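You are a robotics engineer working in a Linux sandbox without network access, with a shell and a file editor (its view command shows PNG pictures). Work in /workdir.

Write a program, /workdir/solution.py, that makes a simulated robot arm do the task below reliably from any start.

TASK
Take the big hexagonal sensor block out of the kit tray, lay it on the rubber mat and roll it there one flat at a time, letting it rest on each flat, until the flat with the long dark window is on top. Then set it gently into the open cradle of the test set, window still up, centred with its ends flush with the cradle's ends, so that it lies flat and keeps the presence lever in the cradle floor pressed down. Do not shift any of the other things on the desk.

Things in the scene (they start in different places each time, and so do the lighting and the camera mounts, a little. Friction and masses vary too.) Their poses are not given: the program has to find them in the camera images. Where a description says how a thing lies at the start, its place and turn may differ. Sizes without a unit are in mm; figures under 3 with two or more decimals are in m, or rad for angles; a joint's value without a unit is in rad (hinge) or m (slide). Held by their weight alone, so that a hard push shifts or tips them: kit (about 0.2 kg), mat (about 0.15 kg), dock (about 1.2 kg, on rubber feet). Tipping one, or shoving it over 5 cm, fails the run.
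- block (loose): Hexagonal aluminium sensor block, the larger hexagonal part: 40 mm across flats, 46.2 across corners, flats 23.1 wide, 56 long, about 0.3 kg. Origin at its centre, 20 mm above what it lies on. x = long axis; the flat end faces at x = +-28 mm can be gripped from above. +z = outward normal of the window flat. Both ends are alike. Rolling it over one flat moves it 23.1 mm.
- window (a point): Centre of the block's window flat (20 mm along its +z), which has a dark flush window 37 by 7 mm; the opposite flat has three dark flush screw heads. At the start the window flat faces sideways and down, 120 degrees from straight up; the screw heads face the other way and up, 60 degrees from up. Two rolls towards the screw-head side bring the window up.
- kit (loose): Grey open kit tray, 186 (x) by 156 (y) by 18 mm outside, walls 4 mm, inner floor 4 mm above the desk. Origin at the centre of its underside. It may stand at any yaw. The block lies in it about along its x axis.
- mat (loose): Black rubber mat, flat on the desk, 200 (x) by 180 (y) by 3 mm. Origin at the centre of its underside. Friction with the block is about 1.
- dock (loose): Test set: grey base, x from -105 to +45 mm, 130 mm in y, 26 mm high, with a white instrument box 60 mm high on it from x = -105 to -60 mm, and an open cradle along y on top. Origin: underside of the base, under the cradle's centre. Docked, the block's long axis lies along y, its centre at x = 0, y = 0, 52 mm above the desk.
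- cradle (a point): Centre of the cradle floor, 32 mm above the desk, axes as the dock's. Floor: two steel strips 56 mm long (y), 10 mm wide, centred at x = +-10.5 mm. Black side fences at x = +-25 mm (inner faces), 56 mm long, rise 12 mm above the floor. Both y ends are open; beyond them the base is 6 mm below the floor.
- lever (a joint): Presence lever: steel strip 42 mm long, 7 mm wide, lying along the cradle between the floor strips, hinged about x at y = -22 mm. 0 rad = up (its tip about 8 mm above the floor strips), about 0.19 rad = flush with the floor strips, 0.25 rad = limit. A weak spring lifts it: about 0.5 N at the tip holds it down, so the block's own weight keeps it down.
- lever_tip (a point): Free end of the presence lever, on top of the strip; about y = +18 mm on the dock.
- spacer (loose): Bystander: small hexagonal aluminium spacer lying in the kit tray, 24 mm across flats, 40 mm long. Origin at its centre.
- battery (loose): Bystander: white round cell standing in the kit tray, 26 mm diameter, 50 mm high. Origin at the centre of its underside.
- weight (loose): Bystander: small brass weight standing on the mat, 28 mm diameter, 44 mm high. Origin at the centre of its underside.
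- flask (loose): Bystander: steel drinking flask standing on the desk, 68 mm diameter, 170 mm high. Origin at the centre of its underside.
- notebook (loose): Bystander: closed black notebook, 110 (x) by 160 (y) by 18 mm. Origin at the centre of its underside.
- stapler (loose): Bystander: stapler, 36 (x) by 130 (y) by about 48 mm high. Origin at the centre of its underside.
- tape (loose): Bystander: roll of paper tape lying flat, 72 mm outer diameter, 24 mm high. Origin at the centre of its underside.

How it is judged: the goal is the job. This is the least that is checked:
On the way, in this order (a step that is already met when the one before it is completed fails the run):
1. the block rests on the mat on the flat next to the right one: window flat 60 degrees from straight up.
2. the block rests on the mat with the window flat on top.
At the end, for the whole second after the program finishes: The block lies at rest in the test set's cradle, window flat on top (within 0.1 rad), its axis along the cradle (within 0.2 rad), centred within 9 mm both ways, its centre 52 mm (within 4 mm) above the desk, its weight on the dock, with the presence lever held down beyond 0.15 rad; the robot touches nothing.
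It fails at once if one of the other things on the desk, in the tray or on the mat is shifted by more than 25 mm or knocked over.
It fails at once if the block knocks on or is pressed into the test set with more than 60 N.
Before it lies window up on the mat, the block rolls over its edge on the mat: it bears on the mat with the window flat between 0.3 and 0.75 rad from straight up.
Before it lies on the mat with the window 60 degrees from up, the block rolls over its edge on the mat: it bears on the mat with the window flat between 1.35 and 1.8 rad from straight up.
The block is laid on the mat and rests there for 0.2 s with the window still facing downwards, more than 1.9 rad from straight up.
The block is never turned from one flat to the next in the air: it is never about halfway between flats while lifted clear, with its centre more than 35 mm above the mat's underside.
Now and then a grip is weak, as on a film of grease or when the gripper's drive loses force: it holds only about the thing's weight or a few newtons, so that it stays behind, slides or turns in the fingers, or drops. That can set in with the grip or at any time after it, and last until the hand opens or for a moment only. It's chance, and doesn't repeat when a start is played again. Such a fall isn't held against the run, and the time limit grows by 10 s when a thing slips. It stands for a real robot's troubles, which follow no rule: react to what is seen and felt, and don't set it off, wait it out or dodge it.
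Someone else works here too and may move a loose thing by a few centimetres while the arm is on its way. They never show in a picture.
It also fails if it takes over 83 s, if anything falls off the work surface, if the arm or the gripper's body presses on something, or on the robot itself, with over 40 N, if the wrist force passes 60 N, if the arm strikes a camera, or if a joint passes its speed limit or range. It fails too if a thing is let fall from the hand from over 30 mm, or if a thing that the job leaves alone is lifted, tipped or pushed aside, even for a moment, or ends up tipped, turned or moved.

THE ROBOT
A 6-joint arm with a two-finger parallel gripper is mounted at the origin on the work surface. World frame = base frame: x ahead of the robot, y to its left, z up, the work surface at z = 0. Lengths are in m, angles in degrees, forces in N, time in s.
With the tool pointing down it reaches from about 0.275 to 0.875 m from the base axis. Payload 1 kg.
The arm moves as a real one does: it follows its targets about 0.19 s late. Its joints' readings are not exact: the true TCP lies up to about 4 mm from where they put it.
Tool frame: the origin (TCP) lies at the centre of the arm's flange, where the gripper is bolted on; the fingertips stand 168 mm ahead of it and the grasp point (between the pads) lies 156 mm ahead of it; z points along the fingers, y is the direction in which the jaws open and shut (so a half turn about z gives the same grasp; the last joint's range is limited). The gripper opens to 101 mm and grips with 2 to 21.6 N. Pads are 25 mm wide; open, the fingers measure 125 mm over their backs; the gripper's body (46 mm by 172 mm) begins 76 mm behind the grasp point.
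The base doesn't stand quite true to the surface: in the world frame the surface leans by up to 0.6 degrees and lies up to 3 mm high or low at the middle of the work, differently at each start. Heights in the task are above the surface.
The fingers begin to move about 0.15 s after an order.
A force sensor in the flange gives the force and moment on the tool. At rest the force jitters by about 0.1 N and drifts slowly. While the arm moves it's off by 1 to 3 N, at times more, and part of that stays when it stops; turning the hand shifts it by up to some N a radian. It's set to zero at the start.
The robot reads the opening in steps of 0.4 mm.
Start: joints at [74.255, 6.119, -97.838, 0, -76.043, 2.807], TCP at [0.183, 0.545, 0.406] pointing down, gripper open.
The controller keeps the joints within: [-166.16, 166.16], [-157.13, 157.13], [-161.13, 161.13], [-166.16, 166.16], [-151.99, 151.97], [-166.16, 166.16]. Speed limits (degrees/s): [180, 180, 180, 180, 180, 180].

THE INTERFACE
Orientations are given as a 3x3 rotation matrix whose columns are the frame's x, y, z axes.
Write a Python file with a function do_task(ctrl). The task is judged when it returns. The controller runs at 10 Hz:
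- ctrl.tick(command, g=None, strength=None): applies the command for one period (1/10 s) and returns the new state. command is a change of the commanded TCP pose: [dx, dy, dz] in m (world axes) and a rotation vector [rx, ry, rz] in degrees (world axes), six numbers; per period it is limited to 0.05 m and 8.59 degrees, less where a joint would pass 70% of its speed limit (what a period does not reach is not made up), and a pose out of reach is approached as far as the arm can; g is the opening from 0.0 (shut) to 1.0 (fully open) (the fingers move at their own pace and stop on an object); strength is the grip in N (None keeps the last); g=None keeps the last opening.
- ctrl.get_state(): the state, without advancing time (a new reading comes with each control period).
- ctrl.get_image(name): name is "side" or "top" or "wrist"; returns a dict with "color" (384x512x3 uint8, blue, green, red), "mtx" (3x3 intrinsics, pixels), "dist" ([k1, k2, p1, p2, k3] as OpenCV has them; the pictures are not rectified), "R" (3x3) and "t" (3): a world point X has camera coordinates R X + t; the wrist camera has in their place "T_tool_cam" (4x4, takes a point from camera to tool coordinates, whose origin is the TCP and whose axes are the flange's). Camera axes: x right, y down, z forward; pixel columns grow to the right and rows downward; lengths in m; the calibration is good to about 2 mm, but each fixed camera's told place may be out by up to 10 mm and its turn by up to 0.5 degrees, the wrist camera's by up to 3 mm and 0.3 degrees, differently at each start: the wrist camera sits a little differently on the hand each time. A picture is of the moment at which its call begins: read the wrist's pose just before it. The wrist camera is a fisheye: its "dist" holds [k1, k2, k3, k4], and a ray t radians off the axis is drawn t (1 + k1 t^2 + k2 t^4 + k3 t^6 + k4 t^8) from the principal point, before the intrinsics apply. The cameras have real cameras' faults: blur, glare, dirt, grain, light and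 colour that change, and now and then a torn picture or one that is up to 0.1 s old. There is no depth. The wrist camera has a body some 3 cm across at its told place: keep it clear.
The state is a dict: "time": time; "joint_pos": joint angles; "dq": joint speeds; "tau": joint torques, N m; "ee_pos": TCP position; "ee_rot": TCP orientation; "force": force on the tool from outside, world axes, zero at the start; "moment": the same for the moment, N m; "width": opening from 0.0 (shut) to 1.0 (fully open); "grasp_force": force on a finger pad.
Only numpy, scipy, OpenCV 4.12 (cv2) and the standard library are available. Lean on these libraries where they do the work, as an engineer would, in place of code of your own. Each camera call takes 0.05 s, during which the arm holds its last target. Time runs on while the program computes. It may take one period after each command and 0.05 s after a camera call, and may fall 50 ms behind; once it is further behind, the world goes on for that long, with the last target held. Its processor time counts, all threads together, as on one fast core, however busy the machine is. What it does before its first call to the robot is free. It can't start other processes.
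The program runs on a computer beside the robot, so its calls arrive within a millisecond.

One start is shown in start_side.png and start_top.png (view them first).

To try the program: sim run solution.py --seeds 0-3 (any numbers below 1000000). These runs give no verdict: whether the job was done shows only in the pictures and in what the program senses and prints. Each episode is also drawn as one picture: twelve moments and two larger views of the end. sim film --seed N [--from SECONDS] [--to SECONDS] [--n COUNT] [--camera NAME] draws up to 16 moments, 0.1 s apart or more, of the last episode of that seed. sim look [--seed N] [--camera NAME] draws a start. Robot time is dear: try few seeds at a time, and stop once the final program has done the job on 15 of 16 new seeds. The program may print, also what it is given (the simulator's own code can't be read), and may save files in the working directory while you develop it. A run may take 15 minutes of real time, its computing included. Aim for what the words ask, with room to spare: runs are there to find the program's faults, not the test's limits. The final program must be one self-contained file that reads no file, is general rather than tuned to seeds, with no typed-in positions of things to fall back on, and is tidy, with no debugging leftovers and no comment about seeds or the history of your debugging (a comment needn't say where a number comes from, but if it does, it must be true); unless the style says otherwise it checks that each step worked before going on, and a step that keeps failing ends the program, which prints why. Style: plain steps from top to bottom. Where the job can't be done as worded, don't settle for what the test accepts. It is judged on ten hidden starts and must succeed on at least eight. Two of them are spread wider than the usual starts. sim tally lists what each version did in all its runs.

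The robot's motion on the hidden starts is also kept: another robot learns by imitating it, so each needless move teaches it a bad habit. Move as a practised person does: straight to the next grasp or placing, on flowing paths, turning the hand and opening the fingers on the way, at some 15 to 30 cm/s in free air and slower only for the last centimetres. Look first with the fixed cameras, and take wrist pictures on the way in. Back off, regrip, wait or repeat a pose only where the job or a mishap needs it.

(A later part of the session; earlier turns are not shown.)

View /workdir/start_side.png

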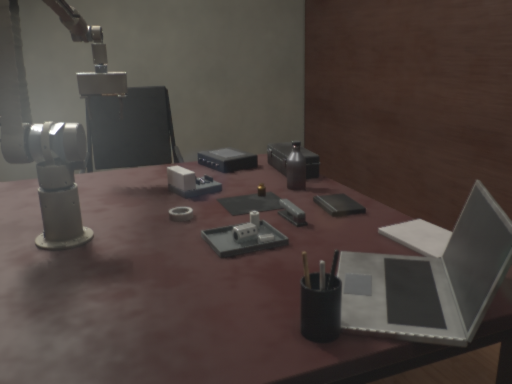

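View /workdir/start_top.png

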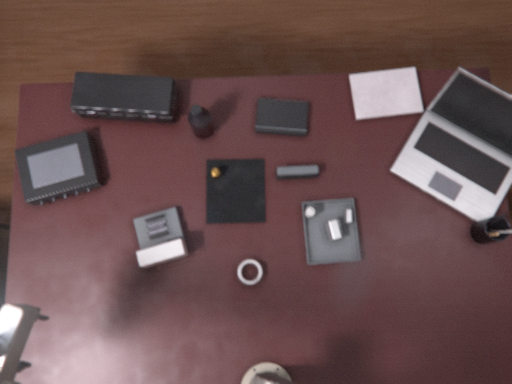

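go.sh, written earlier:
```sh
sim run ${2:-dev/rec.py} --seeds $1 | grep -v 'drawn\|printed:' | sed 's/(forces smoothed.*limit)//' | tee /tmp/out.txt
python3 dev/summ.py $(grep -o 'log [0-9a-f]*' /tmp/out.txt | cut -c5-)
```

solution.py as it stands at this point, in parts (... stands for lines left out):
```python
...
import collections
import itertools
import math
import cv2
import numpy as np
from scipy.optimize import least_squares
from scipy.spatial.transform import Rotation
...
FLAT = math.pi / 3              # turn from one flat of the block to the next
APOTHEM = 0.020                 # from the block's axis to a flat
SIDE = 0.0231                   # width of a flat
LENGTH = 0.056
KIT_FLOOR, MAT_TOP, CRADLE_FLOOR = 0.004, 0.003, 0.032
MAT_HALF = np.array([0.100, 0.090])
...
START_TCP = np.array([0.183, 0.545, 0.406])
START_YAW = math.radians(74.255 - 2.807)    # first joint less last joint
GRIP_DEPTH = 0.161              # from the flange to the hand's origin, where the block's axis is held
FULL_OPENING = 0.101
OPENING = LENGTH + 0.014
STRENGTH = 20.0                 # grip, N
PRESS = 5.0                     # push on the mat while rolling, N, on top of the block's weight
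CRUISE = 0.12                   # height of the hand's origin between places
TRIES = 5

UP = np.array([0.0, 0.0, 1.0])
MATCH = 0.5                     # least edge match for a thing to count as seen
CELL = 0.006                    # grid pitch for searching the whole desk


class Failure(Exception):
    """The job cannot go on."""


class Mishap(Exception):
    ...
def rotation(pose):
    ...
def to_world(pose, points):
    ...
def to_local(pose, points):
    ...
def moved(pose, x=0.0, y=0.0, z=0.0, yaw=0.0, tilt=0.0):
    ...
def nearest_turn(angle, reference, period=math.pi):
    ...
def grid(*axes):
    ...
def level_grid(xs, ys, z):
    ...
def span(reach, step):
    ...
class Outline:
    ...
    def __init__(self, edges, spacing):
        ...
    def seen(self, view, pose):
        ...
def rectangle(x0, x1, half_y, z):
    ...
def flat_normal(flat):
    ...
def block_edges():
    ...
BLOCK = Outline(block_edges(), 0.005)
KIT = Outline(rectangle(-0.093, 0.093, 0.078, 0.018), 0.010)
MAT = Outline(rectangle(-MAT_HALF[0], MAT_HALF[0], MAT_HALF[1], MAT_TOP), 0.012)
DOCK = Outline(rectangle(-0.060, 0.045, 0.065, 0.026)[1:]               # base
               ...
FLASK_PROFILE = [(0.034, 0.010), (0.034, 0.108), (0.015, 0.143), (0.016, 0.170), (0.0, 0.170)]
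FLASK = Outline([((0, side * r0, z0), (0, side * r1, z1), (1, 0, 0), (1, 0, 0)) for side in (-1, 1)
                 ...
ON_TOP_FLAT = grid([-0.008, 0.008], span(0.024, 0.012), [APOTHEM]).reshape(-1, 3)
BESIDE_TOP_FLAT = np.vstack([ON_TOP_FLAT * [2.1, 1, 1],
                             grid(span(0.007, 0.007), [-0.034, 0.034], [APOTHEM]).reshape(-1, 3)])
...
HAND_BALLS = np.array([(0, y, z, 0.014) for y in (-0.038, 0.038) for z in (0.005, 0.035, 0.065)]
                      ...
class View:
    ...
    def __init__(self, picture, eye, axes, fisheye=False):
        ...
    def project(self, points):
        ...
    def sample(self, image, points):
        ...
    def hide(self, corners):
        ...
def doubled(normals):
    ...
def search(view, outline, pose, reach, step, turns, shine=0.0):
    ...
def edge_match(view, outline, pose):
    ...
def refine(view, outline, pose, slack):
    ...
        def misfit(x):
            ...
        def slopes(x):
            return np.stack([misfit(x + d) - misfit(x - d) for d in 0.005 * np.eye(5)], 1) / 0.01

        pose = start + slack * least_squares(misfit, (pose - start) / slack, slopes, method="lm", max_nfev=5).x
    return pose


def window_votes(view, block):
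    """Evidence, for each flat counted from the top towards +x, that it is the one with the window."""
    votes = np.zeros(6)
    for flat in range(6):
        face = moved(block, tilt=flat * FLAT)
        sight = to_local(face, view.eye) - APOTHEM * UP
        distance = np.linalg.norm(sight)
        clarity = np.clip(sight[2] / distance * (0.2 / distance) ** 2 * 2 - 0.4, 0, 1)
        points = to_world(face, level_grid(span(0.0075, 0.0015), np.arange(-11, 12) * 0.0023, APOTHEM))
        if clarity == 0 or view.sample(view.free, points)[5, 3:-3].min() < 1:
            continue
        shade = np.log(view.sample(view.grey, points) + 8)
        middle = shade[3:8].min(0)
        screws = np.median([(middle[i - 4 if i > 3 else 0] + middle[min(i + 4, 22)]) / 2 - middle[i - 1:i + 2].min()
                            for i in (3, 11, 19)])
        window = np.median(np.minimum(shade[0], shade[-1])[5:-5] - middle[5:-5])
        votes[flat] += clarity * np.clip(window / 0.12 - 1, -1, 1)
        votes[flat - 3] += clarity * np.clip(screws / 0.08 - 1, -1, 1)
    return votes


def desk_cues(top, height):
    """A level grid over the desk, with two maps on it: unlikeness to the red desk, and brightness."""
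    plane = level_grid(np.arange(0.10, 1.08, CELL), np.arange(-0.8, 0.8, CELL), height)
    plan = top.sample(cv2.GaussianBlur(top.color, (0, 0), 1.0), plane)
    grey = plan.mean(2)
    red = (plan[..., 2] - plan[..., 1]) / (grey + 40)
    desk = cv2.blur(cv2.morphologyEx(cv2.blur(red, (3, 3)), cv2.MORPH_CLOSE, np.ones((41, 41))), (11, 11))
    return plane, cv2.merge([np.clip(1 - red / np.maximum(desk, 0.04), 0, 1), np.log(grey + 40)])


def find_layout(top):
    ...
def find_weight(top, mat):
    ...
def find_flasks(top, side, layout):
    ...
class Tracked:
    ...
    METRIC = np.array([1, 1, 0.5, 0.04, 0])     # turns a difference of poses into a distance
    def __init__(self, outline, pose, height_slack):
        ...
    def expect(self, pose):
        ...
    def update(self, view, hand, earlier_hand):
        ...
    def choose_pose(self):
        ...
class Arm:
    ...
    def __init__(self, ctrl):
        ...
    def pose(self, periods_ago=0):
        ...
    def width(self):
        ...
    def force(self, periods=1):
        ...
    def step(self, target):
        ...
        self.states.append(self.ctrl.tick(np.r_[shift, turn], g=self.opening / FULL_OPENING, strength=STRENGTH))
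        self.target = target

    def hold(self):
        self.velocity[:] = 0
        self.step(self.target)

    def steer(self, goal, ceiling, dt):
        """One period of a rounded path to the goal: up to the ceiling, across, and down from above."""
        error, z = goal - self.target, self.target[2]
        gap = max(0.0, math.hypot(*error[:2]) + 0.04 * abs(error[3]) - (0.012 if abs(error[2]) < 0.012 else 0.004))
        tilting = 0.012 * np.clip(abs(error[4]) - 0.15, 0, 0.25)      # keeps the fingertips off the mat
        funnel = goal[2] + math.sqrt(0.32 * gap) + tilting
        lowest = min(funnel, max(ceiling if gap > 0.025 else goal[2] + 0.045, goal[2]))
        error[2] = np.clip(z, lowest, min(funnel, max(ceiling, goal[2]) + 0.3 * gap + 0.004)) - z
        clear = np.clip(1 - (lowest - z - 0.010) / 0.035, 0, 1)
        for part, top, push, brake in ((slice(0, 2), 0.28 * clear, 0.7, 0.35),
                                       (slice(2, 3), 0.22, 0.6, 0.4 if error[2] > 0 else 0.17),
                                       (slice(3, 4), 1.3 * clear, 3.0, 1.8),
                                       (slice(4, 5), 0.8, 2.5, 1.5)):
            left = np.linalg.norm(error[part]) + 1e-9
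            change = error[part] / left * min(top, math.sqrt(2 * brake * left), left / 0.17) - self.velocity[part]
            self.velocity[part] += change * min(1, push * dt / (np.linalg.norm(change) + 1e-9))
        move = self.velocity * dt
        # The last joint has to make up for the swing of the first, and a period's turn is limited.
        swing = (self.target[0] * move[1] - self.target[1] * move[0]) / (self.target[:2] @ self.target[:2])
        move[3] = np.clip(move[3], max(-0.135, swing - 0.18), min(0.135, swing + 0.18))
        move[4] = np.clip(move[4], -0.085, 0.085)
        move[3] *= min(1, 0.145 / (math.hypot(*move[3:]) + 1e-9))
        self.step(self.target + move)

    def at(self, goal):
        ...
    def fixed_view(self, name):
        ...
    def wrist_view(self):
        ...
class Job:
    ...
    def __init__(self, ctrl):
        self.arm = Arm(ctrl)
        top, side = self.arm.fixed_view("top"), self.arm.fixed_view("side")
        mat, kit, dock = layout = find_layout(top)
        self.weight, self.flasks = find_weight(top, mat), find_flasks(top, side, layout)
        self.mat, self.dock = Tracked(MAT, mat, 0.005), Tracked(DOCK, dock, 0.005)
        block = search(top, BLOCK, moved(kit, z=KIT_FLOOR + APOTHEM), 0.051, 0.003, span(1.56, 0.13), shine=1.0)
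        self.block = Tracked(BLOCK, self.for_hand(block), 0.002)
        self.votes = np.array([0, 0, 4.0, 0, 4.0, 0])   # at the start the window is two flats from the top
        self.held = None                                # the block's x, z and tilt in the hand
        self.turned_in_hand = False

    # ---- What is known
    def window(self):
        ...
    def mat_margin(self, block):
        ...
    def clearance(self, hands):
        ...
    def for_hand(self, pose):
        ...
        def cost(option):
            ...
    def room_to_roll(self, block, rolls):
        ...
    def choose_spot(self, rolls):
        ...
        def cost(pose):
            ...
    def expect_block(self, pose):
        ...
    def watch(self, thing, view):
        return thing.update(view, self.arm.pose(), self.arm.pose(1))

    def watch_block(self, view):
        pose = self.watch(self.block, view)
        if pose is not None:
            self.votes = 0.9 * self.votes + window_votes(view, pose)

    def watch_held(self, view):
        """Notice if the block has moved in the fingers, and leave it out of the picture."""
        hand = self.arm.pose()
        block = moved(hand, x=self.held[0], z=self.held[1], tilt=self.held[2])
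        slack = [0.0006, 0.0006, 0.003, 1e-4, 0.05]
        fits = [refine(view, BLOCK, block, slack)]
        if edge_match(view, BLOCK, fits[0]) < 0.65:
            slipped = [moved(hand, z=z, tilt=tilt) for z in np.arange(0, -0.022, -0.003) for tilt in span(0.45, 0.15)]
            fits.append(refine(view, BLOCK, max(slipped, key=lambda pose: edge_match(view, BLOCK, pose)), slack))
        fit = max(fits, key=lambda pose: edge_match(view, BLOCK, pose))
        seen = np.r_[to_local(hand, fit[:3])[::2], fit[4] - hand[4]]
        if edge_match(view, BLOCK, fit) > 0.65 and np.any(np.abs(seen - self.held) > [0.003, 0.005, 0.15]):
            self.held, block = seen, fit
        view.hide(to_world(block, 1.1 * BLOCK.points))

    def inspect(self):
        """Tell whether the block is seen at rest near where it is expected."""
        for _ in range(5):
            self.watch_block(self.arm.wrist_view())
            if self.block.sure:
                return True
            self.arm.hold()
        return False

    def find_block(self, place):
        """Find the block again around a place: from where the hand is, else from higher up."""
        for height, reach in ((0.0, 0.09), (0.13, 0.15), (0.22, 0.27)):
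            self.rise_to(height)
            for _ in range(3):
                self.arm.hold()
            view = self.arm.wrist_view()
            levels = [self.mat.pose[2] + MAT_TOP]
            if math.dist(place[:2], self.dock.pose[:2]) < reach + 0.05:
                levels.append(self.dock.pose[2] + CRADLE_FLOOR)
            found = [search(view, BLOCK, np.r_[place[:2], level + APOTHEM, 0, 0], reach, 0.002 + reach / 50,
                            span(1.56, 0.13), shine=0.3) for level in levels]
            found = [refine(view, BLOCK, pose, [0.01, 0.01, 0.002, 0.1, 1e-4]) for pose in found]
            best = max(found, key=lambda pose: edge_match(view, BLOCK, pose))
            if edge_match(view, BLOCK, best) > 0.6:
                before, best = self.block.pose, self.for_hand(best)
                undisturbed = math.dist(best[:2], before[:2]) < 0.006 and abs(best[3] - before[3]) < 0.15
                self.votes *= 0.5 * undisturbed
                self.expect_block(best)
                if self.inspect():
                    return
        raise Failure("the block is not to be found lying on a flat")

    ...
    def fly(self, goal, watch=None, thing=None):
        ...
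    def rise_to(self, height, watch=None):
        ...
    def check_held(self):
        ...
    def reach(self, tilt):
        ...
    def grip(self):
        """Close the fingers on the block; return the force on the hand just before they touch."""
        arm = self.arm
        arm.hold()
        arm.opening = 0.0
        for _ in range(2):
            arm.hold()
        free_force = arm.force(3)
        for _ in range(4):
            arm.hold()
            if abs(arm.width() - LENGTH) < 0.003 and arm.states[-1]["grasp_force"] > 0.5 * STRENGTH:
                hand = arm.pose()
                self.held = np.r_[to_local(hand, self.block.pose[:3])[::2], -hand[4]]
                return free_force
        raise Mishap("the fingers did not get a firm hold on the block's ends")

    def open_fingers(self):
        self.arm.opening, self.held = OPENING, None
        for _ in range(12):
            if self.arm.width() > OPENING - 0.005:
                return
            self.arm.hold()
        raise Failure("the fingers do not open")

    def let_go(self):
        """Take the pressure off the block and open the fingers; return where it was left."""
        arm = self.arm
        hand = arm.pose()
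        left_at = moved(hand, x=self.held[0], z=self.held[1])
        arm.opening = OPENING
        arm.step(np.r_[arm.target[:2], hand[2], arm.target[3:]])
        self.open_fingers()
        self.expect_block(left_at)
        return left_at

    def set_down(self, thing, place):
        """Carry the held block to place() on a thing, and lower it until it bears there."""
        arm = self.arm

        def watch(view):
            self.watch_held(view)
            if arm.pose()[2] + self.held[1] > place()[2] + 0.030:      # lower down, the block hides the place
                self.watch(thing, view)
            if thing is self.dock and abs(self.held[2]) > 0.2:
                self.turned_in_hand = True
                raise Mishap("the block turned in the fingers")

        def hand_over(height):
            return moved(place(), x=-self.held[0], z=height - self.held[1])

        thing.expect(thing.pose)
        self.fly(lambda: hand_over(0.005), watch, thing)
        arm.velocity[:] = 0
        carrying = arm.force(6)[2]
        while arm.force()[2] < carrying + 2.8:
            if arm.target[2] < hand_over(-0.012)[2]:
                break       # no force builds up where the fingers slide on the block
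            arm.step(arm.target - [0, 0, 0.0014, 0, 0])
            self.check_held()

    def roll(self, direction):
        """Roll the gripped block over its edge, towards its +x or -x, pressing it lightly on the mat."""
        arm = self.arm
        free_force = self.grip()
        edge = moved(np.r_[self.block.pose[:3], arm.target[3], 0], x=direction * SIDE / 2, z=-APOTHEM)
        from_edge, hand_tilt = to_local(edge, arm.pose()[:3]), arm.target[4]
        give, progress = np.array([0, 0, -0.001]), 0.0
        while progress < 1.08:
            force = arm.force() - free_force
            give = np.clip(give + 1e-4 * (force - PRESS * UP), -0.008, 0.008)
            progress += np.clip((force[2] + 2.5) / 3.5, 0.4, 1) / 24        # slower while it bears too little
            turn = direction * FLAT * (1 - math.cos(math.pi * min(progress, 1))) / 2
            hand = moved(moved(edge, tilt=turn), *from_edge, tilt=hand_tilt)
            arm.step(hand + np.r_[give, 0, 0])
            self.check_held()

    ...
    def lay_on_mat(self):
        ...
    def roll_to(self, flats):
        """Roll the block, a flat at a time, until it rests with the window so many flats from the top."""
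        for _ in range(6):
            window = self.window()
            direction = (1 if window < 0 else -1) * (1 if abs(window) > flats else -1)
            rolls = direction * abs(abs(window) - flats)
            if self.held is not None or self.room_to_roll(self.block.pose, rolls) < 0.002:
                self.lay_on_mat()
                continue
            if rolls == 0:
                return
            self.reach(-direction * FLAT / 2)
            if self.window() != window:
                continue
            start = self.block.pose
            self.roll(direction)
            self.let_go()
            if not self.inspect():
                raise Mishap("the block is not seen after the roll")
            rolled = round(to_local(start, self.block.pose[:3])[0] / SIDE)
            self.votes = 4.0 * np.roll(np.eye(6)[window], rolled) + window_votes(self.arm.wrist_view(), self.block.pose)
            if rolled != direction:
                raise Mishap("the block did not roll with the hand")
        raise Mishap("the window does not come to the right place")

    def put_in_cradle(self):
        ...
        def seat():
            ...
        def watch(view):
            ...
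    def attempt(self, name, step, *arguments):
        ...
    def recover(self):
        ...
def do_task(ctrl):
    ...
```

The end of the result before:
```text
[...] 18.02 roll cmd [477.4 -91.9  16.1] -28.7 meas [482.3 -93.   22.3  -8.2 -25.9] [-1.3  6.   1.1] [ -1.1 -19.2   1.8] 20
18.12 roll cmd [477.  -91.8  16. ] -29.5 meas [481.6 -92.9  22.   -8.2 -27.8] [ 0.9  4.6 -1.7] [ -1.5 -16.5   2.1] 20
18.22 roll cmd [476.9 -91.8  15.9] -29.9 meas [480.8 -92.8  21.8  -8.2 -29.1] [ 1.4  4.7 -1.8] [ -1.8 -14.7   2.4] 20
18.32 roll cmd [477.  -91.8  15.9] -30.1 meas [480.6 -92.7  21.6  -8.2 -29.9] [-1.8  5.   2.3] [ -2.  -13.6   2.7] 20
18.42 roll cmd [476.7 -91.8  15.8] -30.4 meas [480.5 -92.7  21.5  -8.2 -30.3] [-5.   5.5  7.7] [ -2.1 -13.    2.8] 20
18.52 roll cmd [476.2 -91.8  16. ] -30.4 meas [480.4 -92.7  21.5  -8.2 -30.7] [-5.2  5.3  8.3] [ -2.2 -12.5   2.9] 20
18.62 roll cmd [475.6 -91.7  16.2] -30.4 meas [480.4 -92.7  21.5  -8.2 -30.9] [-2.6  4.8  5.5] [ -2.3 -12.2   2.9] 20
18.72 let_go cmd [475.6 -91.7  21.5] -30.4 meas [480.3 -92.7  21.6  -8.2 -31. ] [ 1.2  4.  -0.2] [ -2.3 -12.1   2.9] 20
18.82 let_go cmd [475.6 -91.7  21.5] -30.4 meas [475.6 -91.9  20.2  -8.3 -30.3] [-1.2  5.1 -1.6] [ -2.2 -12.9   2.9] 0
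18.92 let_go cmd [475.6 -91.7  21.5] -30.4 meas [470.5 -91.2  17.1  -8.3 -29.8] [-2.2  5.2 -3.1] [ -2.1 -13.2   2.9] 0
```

```bash
cd /workdir; cat > dev/marks3.py <<'E'
import pickle,numpy as np,cv2
rows=pickle.load(open('data/marks.pkl','rb'))
x,y=np.meshgrid(np.arange(-6,7)*1.5,np.arange(-11,12)*2.3,indexing='ij')
def cen(a,k): 
    a=a-a.mean(0); return a-k*a.mean(1,keepdims=True)
def tpl(kind,dx,dy):
    d=np.hypot(x-dx,np.clip(abs(y-dy)-15,0,None)) if kind=='W' else np.hypot(x-dx,(y-dy+9.25)%18.5-9.25)
    return np.clip((d-3.3)/3,-.5,.5)
for k in(0,.7,1):
  for kind in 'WS':
    T=np.array([cen(tpl(kind,dx,dy),k).ravel() for dx in(-1.5,0,1.5) for dy in(-1.5,0,1.5)]); T/=np.linalg.norm(T,axis=1,keepdims=True)
    for lo,hi in((.2,.4),(.4,.6),(.6,1.1)):
        o={}
        for r in rows:
            if not(lo<r['cos']<hi and r['D']<.3 and r['free'][6,3:-3].min()==1): continue
            p=cen(r['p'].mean(2),k).ravel(); o.setdefault(r['truth']==kind,[]).append((T@p).max()/np.hypot(np.linalg.norm(p),10))
        print(k,kind,lo,'true',len(o[True]),np.percentile(o[True],[2,10,25,50]).round(2),'false',len(o[False]),np.percentile(o[False],[50,90,99,100]).round(2))
E
python3 dev/marks3.py
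```

```text
0 W 0.2 true 66 [0.28 0.44 0.56 0.68] false 157 [0.3  0.42 0.48 0.57]
0 W 0.4 true 35 [0.63 0.67 0.77 0.9 ] false 196 [0.26 0.5  0.59 0.61]
0 W 0.6 true 208 [0.44 0.7  0.85 0.94] false 770 [0.13 0.42 0.55 0.73]
0 S 0.2 true 37 [0.25 0.26 0.31 0.42] false 186 [0.25 0.41 0.49 0.5 ]
0 S 0.4 true 27 [0.39 0.43 0.6  0.7 ] false 204 [0.2  0.45 0.5  0.53]
0 S 0.6 true 71 [0.51 0.64 0.72 0.77] false 907 [0.14 0.47 0.52 0.56]
0.7 W 0.2 true 66 [0.12 0.36 0.56 0.69] false 157 [0.15 0.25 0.35 0.44]
0.7 W 0.4 true 35 [0.65 0.71 0.8  0.89] false 196 [0.13 0.26 0.37 0.44]
0.7 W 0.6 true 208 [0.41 0.77 0.85 0.92] false 770 [0.08 0.24 0.38 0.56]
0.7 S 0.2 true 37 [0.08 0.13 0.22 0.48] false 186 [0.08 0.14 0.21 0.23]
0.7 S 0.4 true 27 [0.41 0.47 0.71 0.8 ] false 204 [0.08 0.14 0.19 0.24]
0.7 S 0.6 true 71 [0.48 0.75 0.81 0.85] false 907 [0.04 0.11 0.17 0.25]
1 W 0.2 true 66 [-0.03  0.41  0.62  0.71] false 157 [0.09 0.23 0.41 0.49]
1 W 0.4 true 35 [0.69 0.71 0.83 0.9 ] false 196 [0.09 0.25 0.37 0.44]
1 W 0.6 true 208 [0.44 0.79 0.87 0.92] false 770 [0.06 0.27 0.43 0.52]
1 S 0.2 true 37 [-0.01  0.09  0.24  0.57] false 186 [0.04 0.12 0.21 0.24]
1 S 0.4 true 27 [0.45 0.52 0.72 0.85] false 204 [0.05 0.13 0.22 0.29]
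1 S 0.6 true 71 [0.47 0.75 0.82 0.87] false 907 [0.03 0.1  0.17 0.25]
```

```bash
cd /workdir; python3 - <<'E'
s=open('solution.py').read()
a=s.index('def window_votes'); b=s.index('def desk_cues')
s=s[:a]+'''def detail(patch):
    """What is left of a flat's picture without the streaks along and across it."""
    patch = patch - patch.mean(0)
    return (patch - patch.mean(1, keepdims=True)).ravel()


def mark_templates(distance_to_mark):
    """Unit templates of a dark mark on a flat, at a few small offsets."""
    templates = []
    for offset in grid(span(0.0015, 0.0015), span(0.0015, 0.0015)).reshape(-1, 2):
        x, y = np.moveaxis(FLAT_PATCH[..., :2] - offset, 2, 0)
        templates.append(detail(np.clip(distance_to_mark(x, y), 0.0018, 0.0048)))
    return np.array(templates) / np.linalg.norm(templates, axis=1, keepdims=True)


FLAT_PATCH = level_grid(span(0.009, 0.0015), span(0.0253, 0.0023), APOTHEM)
WINDOW_MARK = mark_templates(lambda x, y: np.hypot(x, (np.abs(y) - 0.015).clip(0)))
SCREWS_MARK = mark_templates(lambda x, y: np.hypot(x, (y + 0.00925) % 0.0185 - 0.00925))


def window_votes(view, block):
    """Evidence, for each flat counted from the top towards +x, that it is the one with the window."""
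    votes = np.zeros(6)
    for flat in range(6):
        face = moved(block, tilt=flat * FLAT)
        sight = to_local(face, view.eye) - APOTHEM * UP
        distance = np.linalg.norm(sight)
        points = to_world(face, FLAT_PATCH)
        if sight[2] < 0.25 * distance or distance > 0.32 or view.sample(view.free, points)[6, 3:-3].min() < 1:
            continue
        patch = view.sample(view.grey, points)
        # A mark that is seen counts for much; one that is not may only be lost in glare or gloom.
        absence = 0.3 * (sight[2] > 0.5 * distance and distance < 0.25 and 25 < np.median(patch) < 235)
        for templates, threshold, window in ((WINDOW_MARK, 0.56, flat), (SCREWS_MARK, 0.34, flat - 3)):
            likeness = (templates @ detail(patch)).max() / math.hypot(np.linalg.norm(detail(patch)), 10)
            votes[window] += np.clip(10 * (likeness - threshold), -absence, 1.5)
    return votes


'''+s[b:]
s=s.replace("self.votes = 0.9 * self.votes + window_votes(view, pose)","votes = self.votes + window_votes(view, pose)\n            self.votes = np.maximum(votes - votes.max(), -8)")
s=s.replace("np.array([0, 0, 4.0, 0, 4.0, 0])   #","np.array([-8.0, -8, 0, -8, 0, -8])   #")
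s=s.replace('''            self.votes = 4.0 * np.roll(np.eye(6)[window], rolled) + window_votes(self.arm.wrist_view(), self.block.pose)
''','''            self.votes = np.roll(votes_before, rolled) + self.votes
''').replace('''            start = self.block.pose
            self.roll(direction)
            self.let_go()
''','''            start, votes_before = self.block.pose, self.votes
            self.roll(direction)
            self.let_go()
            self.votes = np.zeros(6)
''')
s=s.replace('''                hand = arm.pose()
                self.held = np.r_[to_local(hand, self.block.pose[:3])[::2], -hand[4]]
                return free_force
        raise Mishap("the fingers did not get a firm hold on the block's ends")
''','''                break
        else:
            raise Mishap("the fingers did not get a firm hold on the block's ends")
        hand, view = arm.pose(), arm.wrist_view()
        seen = refine(view, BLOCK, np.r_[self.block.pose[:3], hand[3], 0], [0.003, 0.003, 1e-5, 1e-4, 1e-4])
        if edge_match(view, BLOCK, seen) > MATCH:
            self.block.pose = seen
        self.held, self.slip = np.r_[to_local(hand, self.block.pose[:3])[::2], -hand[4]], None
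        return free_force
''')
a=s.index('    def watch_held'); b=s.index('    def inspect')
s=s[:a]+'''    def watch_held(self, view):
        """Notice if the block has slid or turned in the fingers, and leave it out of the picture."""
        hand = self.arm.pose()

        def in_hand(x, z, tilt):
            return moved(hand, x=x, z=z, tilt=tilt)

        def match(pose):
            return edge_match(view, BLOCK, pose)

        slack = [0.0006, 0.0006, 0.003, 1e-4, 0.05]
        unmoved = match(in_hand(*self.held))
        fit = refine(view, BLOCK, in_hand(*self.held), slack)
        if match(fit) < 0.65:
            slipped = [in_hand(self.held[0], z, tilt) for z in np.arange(0, -0.022, -0.003) for tilt in span(0.45, 0.15)]
            fit = max(fit, refine(view, BLOCK, max(slipped, key=match), slack), key=match)
        seen = np.r_[to_local(hand, fit[:3])[::2], fit[4] - hand[4]]
        if match(fit) < max(0.65, unmoved + 0.2) or np.all(np.abs(seen - self.held) < SLIP):
            self.slip = None
        elif self.slip is not None and np.all(np.abs(seen - self.slip) < SLIP):     # seen twice running
            self.held = seen
        else:
            self.slip = seen
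        view.hide(to_world(in_hand(*self.held), 1.1 * BLOCK.points))

'''+s[b:]
s=s.replace("CELL = 0.006 ","SLIP = [0.003, 0.005, 0.15]     # least change of the block's x, z or tilt in the hand that is a slip\nCELL = 0.006 ")
s=s.replace("        self.turned_in_hand = False\n\n","        self.slip = None                                # a change of those, seen once so far\n        self.turned_in_hand = False\n\n")
s=s.replace("arm.step(np.r_[arm.target[:2], hand[2], arm.target[3:]])","arm.step(np.r_[hand[:3], arm.target[3:]] if after_roll else np.r_[arm.target[:2], hand[2], arm.target[3:]])") if 0 else s
s=s.replace("arm.step(np.r_[arm.target[:2], hand[2], arm.target[3:]])","arm.step(np.r_[hand[:3], arm.target[3:]])")
s=s.replace("carrying + 2.8","carrying + 2.3").replace("[0, 0, 0.0014, 0, 0]","[0, 0, 0.0013, 0, 0]")
a=s.index("        give, progress ="); b=s.index("            turn = direction * FLAT")
s=s[:a]+'''        give, progress = np.array([0, 0, -0.0005]), 0.0
        while progress < 1.08:
            force = arm.force() - free_force
            excess = force - np.interp(progress, [0.7, 1], [PRESS, 0.5]) * UP
            give = np.clip(give + excess * [4e-5, 4e-5, 1e-4], -0.008, 0.008)
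            progress += np.clip((force[2] + 3.5) / 3.5, 0.5, 1) / 24        # slower while it bears too little
'''+s[b:]
s=s.replace("arm.step(hand + np.r_[give, 0, 0])","arm.step(hand + np.r_[give + 6e-5 * excess[2] * UP, 0, 0])")
s=s.replace('''            for _ in range(3):
                self.arm.hold()
            view =''','''            self.arm.settle()
            view =''')
s=s.replace('''    def steer(self''','''    def settle(self):
        """Come to rest, and take up the true pose should the arm have dropped part of a command."""
        for _ in range(4):
            self.hold()
        if np.any(np.abs(self.pose() - self.target) > [0.005, 0.005, 0.005, 0.04, 0.04]):
            self.target = self.pose()

    def steer(self''')
s=s.replace("self.votes *= 0.5 * undisturbed","self.votes = self.votes * undisturbed")
open('solution.py','w').write(s)
E
time bash dev/go.sh 4,11-17 || true
```

View /workdir/pics/ends.png

```text
seed 4: ran (25.31 s, 0.56 s of it while the program computed)
  peaks : {'wrist_N': 11.52, 'joint_speed': 0.42}
    The block lies in the cradle, window up.
    log 045b end 23.86
seed 11: ran (30.37 s, 0.92 s of it while the program computed)
  peaks : {'wrist_N': 6.58, 'joint_speed': 0.53}
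    While trying to roll the window to the top: the block is not seen after the roll.
    The block lies in the cradle, window up.
    log b11e end 28.92
seed 12: ran (28.32 s, 0.53 s of it while the program computed)
  peaks : {'wrist_N': 6.95, 'joint_speed': 0.57}
    The block lies in the cradle, window up.
    log e8b5 end 26.88
seed 13: ran (27.46 s, 0.56 s of it while the program computed)
  peaks : {'wrist_N': 7.57, 'joint_speed': 0.46}; upsets: ['dock was moved 32 mm at 2.3 s']
    The block lies in the cradle, window up.
    log 7272 end 26.01
seed 14: ran (27.52 s, 0.53 s of it while the program computed)
  peaks : {'wrist_N': 8.08, 'joint_speed': 0.53}
    The block lies in the cradle, window up.
    log cf0d end 26.07
seed 15: ran (25.67 s, 0.53 s of it while the program computed)
  peaks : {'wrist_N': 5.65, 'joint_speed': 0.46}
    The block lies in the cradle, window up.
    log 4a79 end 24.23
seed 16: ran (26.06 s, 0.51 s of it while the program computed)
  peaks : {'wrist_N': 10.38, 'joint_speed': 0.33}; upsets: ['dock was moved 20 mm at 5.9 s']
    The block lies in the cradle, window up.
    log ecde end 24.61
seed 17: ran (25.77 s, 0.53 s of it while the program computed)
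  peaks : {'wrist_N': 10.32, 'joint_speed': 0.43}
    The block lies in the cradle, window up.
    log 2f8a end 24.32
8 run
# 045b grip@3.7 let_go@7.6 grip@9.2 let_go@12.3 grip@14.8 let_go@18.0 grip@19.6 let_go@22.9
  roll r0.52 t+29 N: 3 3 5 6 6 7 7 6 6 6 5 5 5 4 4 4 4 4 4 5 5 5 4 3 7 11 9 | shear 5.6 J5 -15 J3 -140
  roll r0.49 t+29 N: 1 2 4 6 7 9 8 8 7 6 6 5 5 5 4 4 5 4 5 4 5 4 4 3 3 10 12 | shear 5.7 J5 -16 J3 -143
  BLOCK n51 med 0.89 low 0  MAT n9 med 0.92 low 0  DOCK n10 med 0.89 low 0  held min 0.50 shift 0.6
  end offset [-0.4 -1.1 52. ] 2.3
# b11e grip@5.5 let_go@9.1 grip@10.7 let_go@13.7 grip@16.2 let_go@19.2 recover@20.3 grip@23.7 let_go@28.0
  roll r0.57 t-30 N: 4 5 6 6 5 5 6 6 7 7 7 7 7 7 7 6 6 7 8 9 8 9 9 11 10 8 | shear 2.5 J5 -52 J3 -108
  roll r0.57 t-29 N: 5 6 7 8 8 8 8 8 9 8 10 9 9 9 9 9 10 9 10 11 11 10 10 9 8 7 | shear 3.4 J5 -52 J3 -108
  BLOCK n57 med 0.82 low 8  MAT n10 med 0.91 low 0  DOCK n9 med 0.91 low 0  held min 0.56 shift 0.3
  end offset [ 2.2 -0.5 52. ] -0.1
# e8b5 grip@5.6 let_go@10.2 grip@11.8 let_go@14.8 grip@17.3 let_go@20.4 grip@22.0 let_go@25.9
  roll r0.65 t-30 N: 6 6 7 8 8 8 9 9 8 9 9 9 10 10 11 11 11 11 11 10 10 10 10 9 9 8 | shear 3.9 J5 -26 J3 -119
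  roll r0.67 t-30 N: 9 8 5 4 5 7 8 9 9 9 9 9 9 10 10 10 10 10 11 11 10 10 10 10 10 8 | shear 4.3 J5 -26 J3 -116
  BLOCK n51 med 0.89 low 1  MAT n9 med 0.77 low 0  DOCK n7 med 0.95 low 0  held min 0.77 shift 0.1
  end offset [ 0.2  1.4 52. ] 0.6
# 7272 grip@5.2 let_go@9.0 grip@10.6 let_go@13.8 grip@16.3 let_go@19.3 grip@20.9 let_go@25.2
  roll r0.65 t-30 N: 4 6 8 9 10 9 8 9 9 9 10 10 10 10 10 11 11 12 12 12 11 11 10 9 9 8 7 | shear 4.6 J5 -19 J3 -117
  roll r0.67 t-30 N: 8 8 7 7 8 8 9 9 9 10 9 10 10 10 10 10 11 11 11 11 11 10 10 10 9 8 | shear 3.7 J5 -19 J3 -114
  BLOCK n50 med 0.79 low 0  MAT n8 med 0.91 low 0  DOCK n7 med 0.90 low 0  held min 0.77 shift 1.9
  end offset [-0.9  1.9 52. ] -0.6
# cf0d grip@5.1 let_go@9.1 grip@10.7 let_go@13.8 grip@16.5 let_go@19.5 grip@21.1 let_go@25.1
  roll r0.57 t-30 N: 6 8 9 8 8 8 8 9 10 10 9 10 10 10 11 11 11 10 11 11 11 11 10 10 9 9 7 | shear 4.6 J5 -17 J3 -129
  roll r0.59 t-29 N: 10 9 6 6 9 9 9 9 9 10 10 11 10 10 11 11 11 12 11 11 11 11 10 10 10 8 | shear 4.2 J5 -17 J3 -125
  BLOCK n52 med 0.75 low 3  MAT n9 med 0.79 low 0  DOCK n10 med 0.83 low 0  held min 0.66 shift 0.7
  end offset [ 0.1  0.5 52. ] 0.7
# 4a79 grip@3.8 let_go@8.2 grip@9.8 let_go@12.9 grip@15.4 let_go@18.5 grip@20.1 let_go@23.3
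  roll r0.67 t+29 N: 3 4 5 5 6 6 6 6 6 6 5 6 7 6 5 6 6 6 6 6 5 5 5 4 4 7 | shear 2.3 J5 -15 J3 -121
  roll r0.65 t+29 N: 2 3 4 5 6 7 6 7 6 7 6 6 6 5 6 5 6 6 7 7 6 6 5 4 5 6 9 | shear 2.5 J5 -15 J3 -124
  BLOCK n52 med 0.74 low 6  MAT n9 med 0.89 low 0  DOCK n10 med 0.92 low 0  held min 0.65 shift -2.2
  end offset [ 0.3  0.5 52. ] 0.2
# ecde grip@3.4 let_go@7.8 grip@9.4 let_go@13.2 grip@15.7 let_go@18.8 grip@20.4 let_go@23.7
  roll r0.54 t+29 N: 3 4 5 5 6 7 5 6 5 5 4 2 1 1 1 2 4 4 5 4 1 1 0 1 0 0 0 -0 3 9 9 5 3 | shear 4.6 J5 -19 J3 -135
  roll r0.52 t+29 N: 3 3 4 5 6 7 8 7 5 5 5 4 4 4 3 3 4 5 5 5 4 4 4 3 4 8 10 | shear 4.8 J5 -20 J3 -137
  BLOCK n51 med 0.82 low 0  MAT n9 med 0.91 low 0  DOCK n9 med 0.84 low 0  held min 0.71 shift 0.1
  end offset [ 0.2 -0.7 52. ] -0.9
# 2f8a grip@3.4 let_go@8.2 grip@9.8 let_go@12.9 grip@15.4 let_go@18.5 grip@20.1 let_go@23.4
  roll r0.44 t-30 N: 9 10 7 5 5 7 10 10 9 8 7 8 8 9 10 9 10 9 9 9 9 9 8 8 8 6 | shear 4.6 J5 -17 J3 -150
  roll r0.46 t-30 N: 12 6 3 3 6 10 10 9 8 7 7 7 7 8 8 9 9 9 9 8 9 9 9 8 8 7 6 | shear 6.1 J5 -16 J3 -147
  BLOCK n51 med 0.85 low 0  MAT n9 med 0.87 low 0  DOCK n9 med 0.92 low 0  held min 0.73 shift -0.0
  end offset [-0.3 -0.3 52. ] -0.4

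real	1m43.967s
user	0m1.255s
sys	0m0.265s
```

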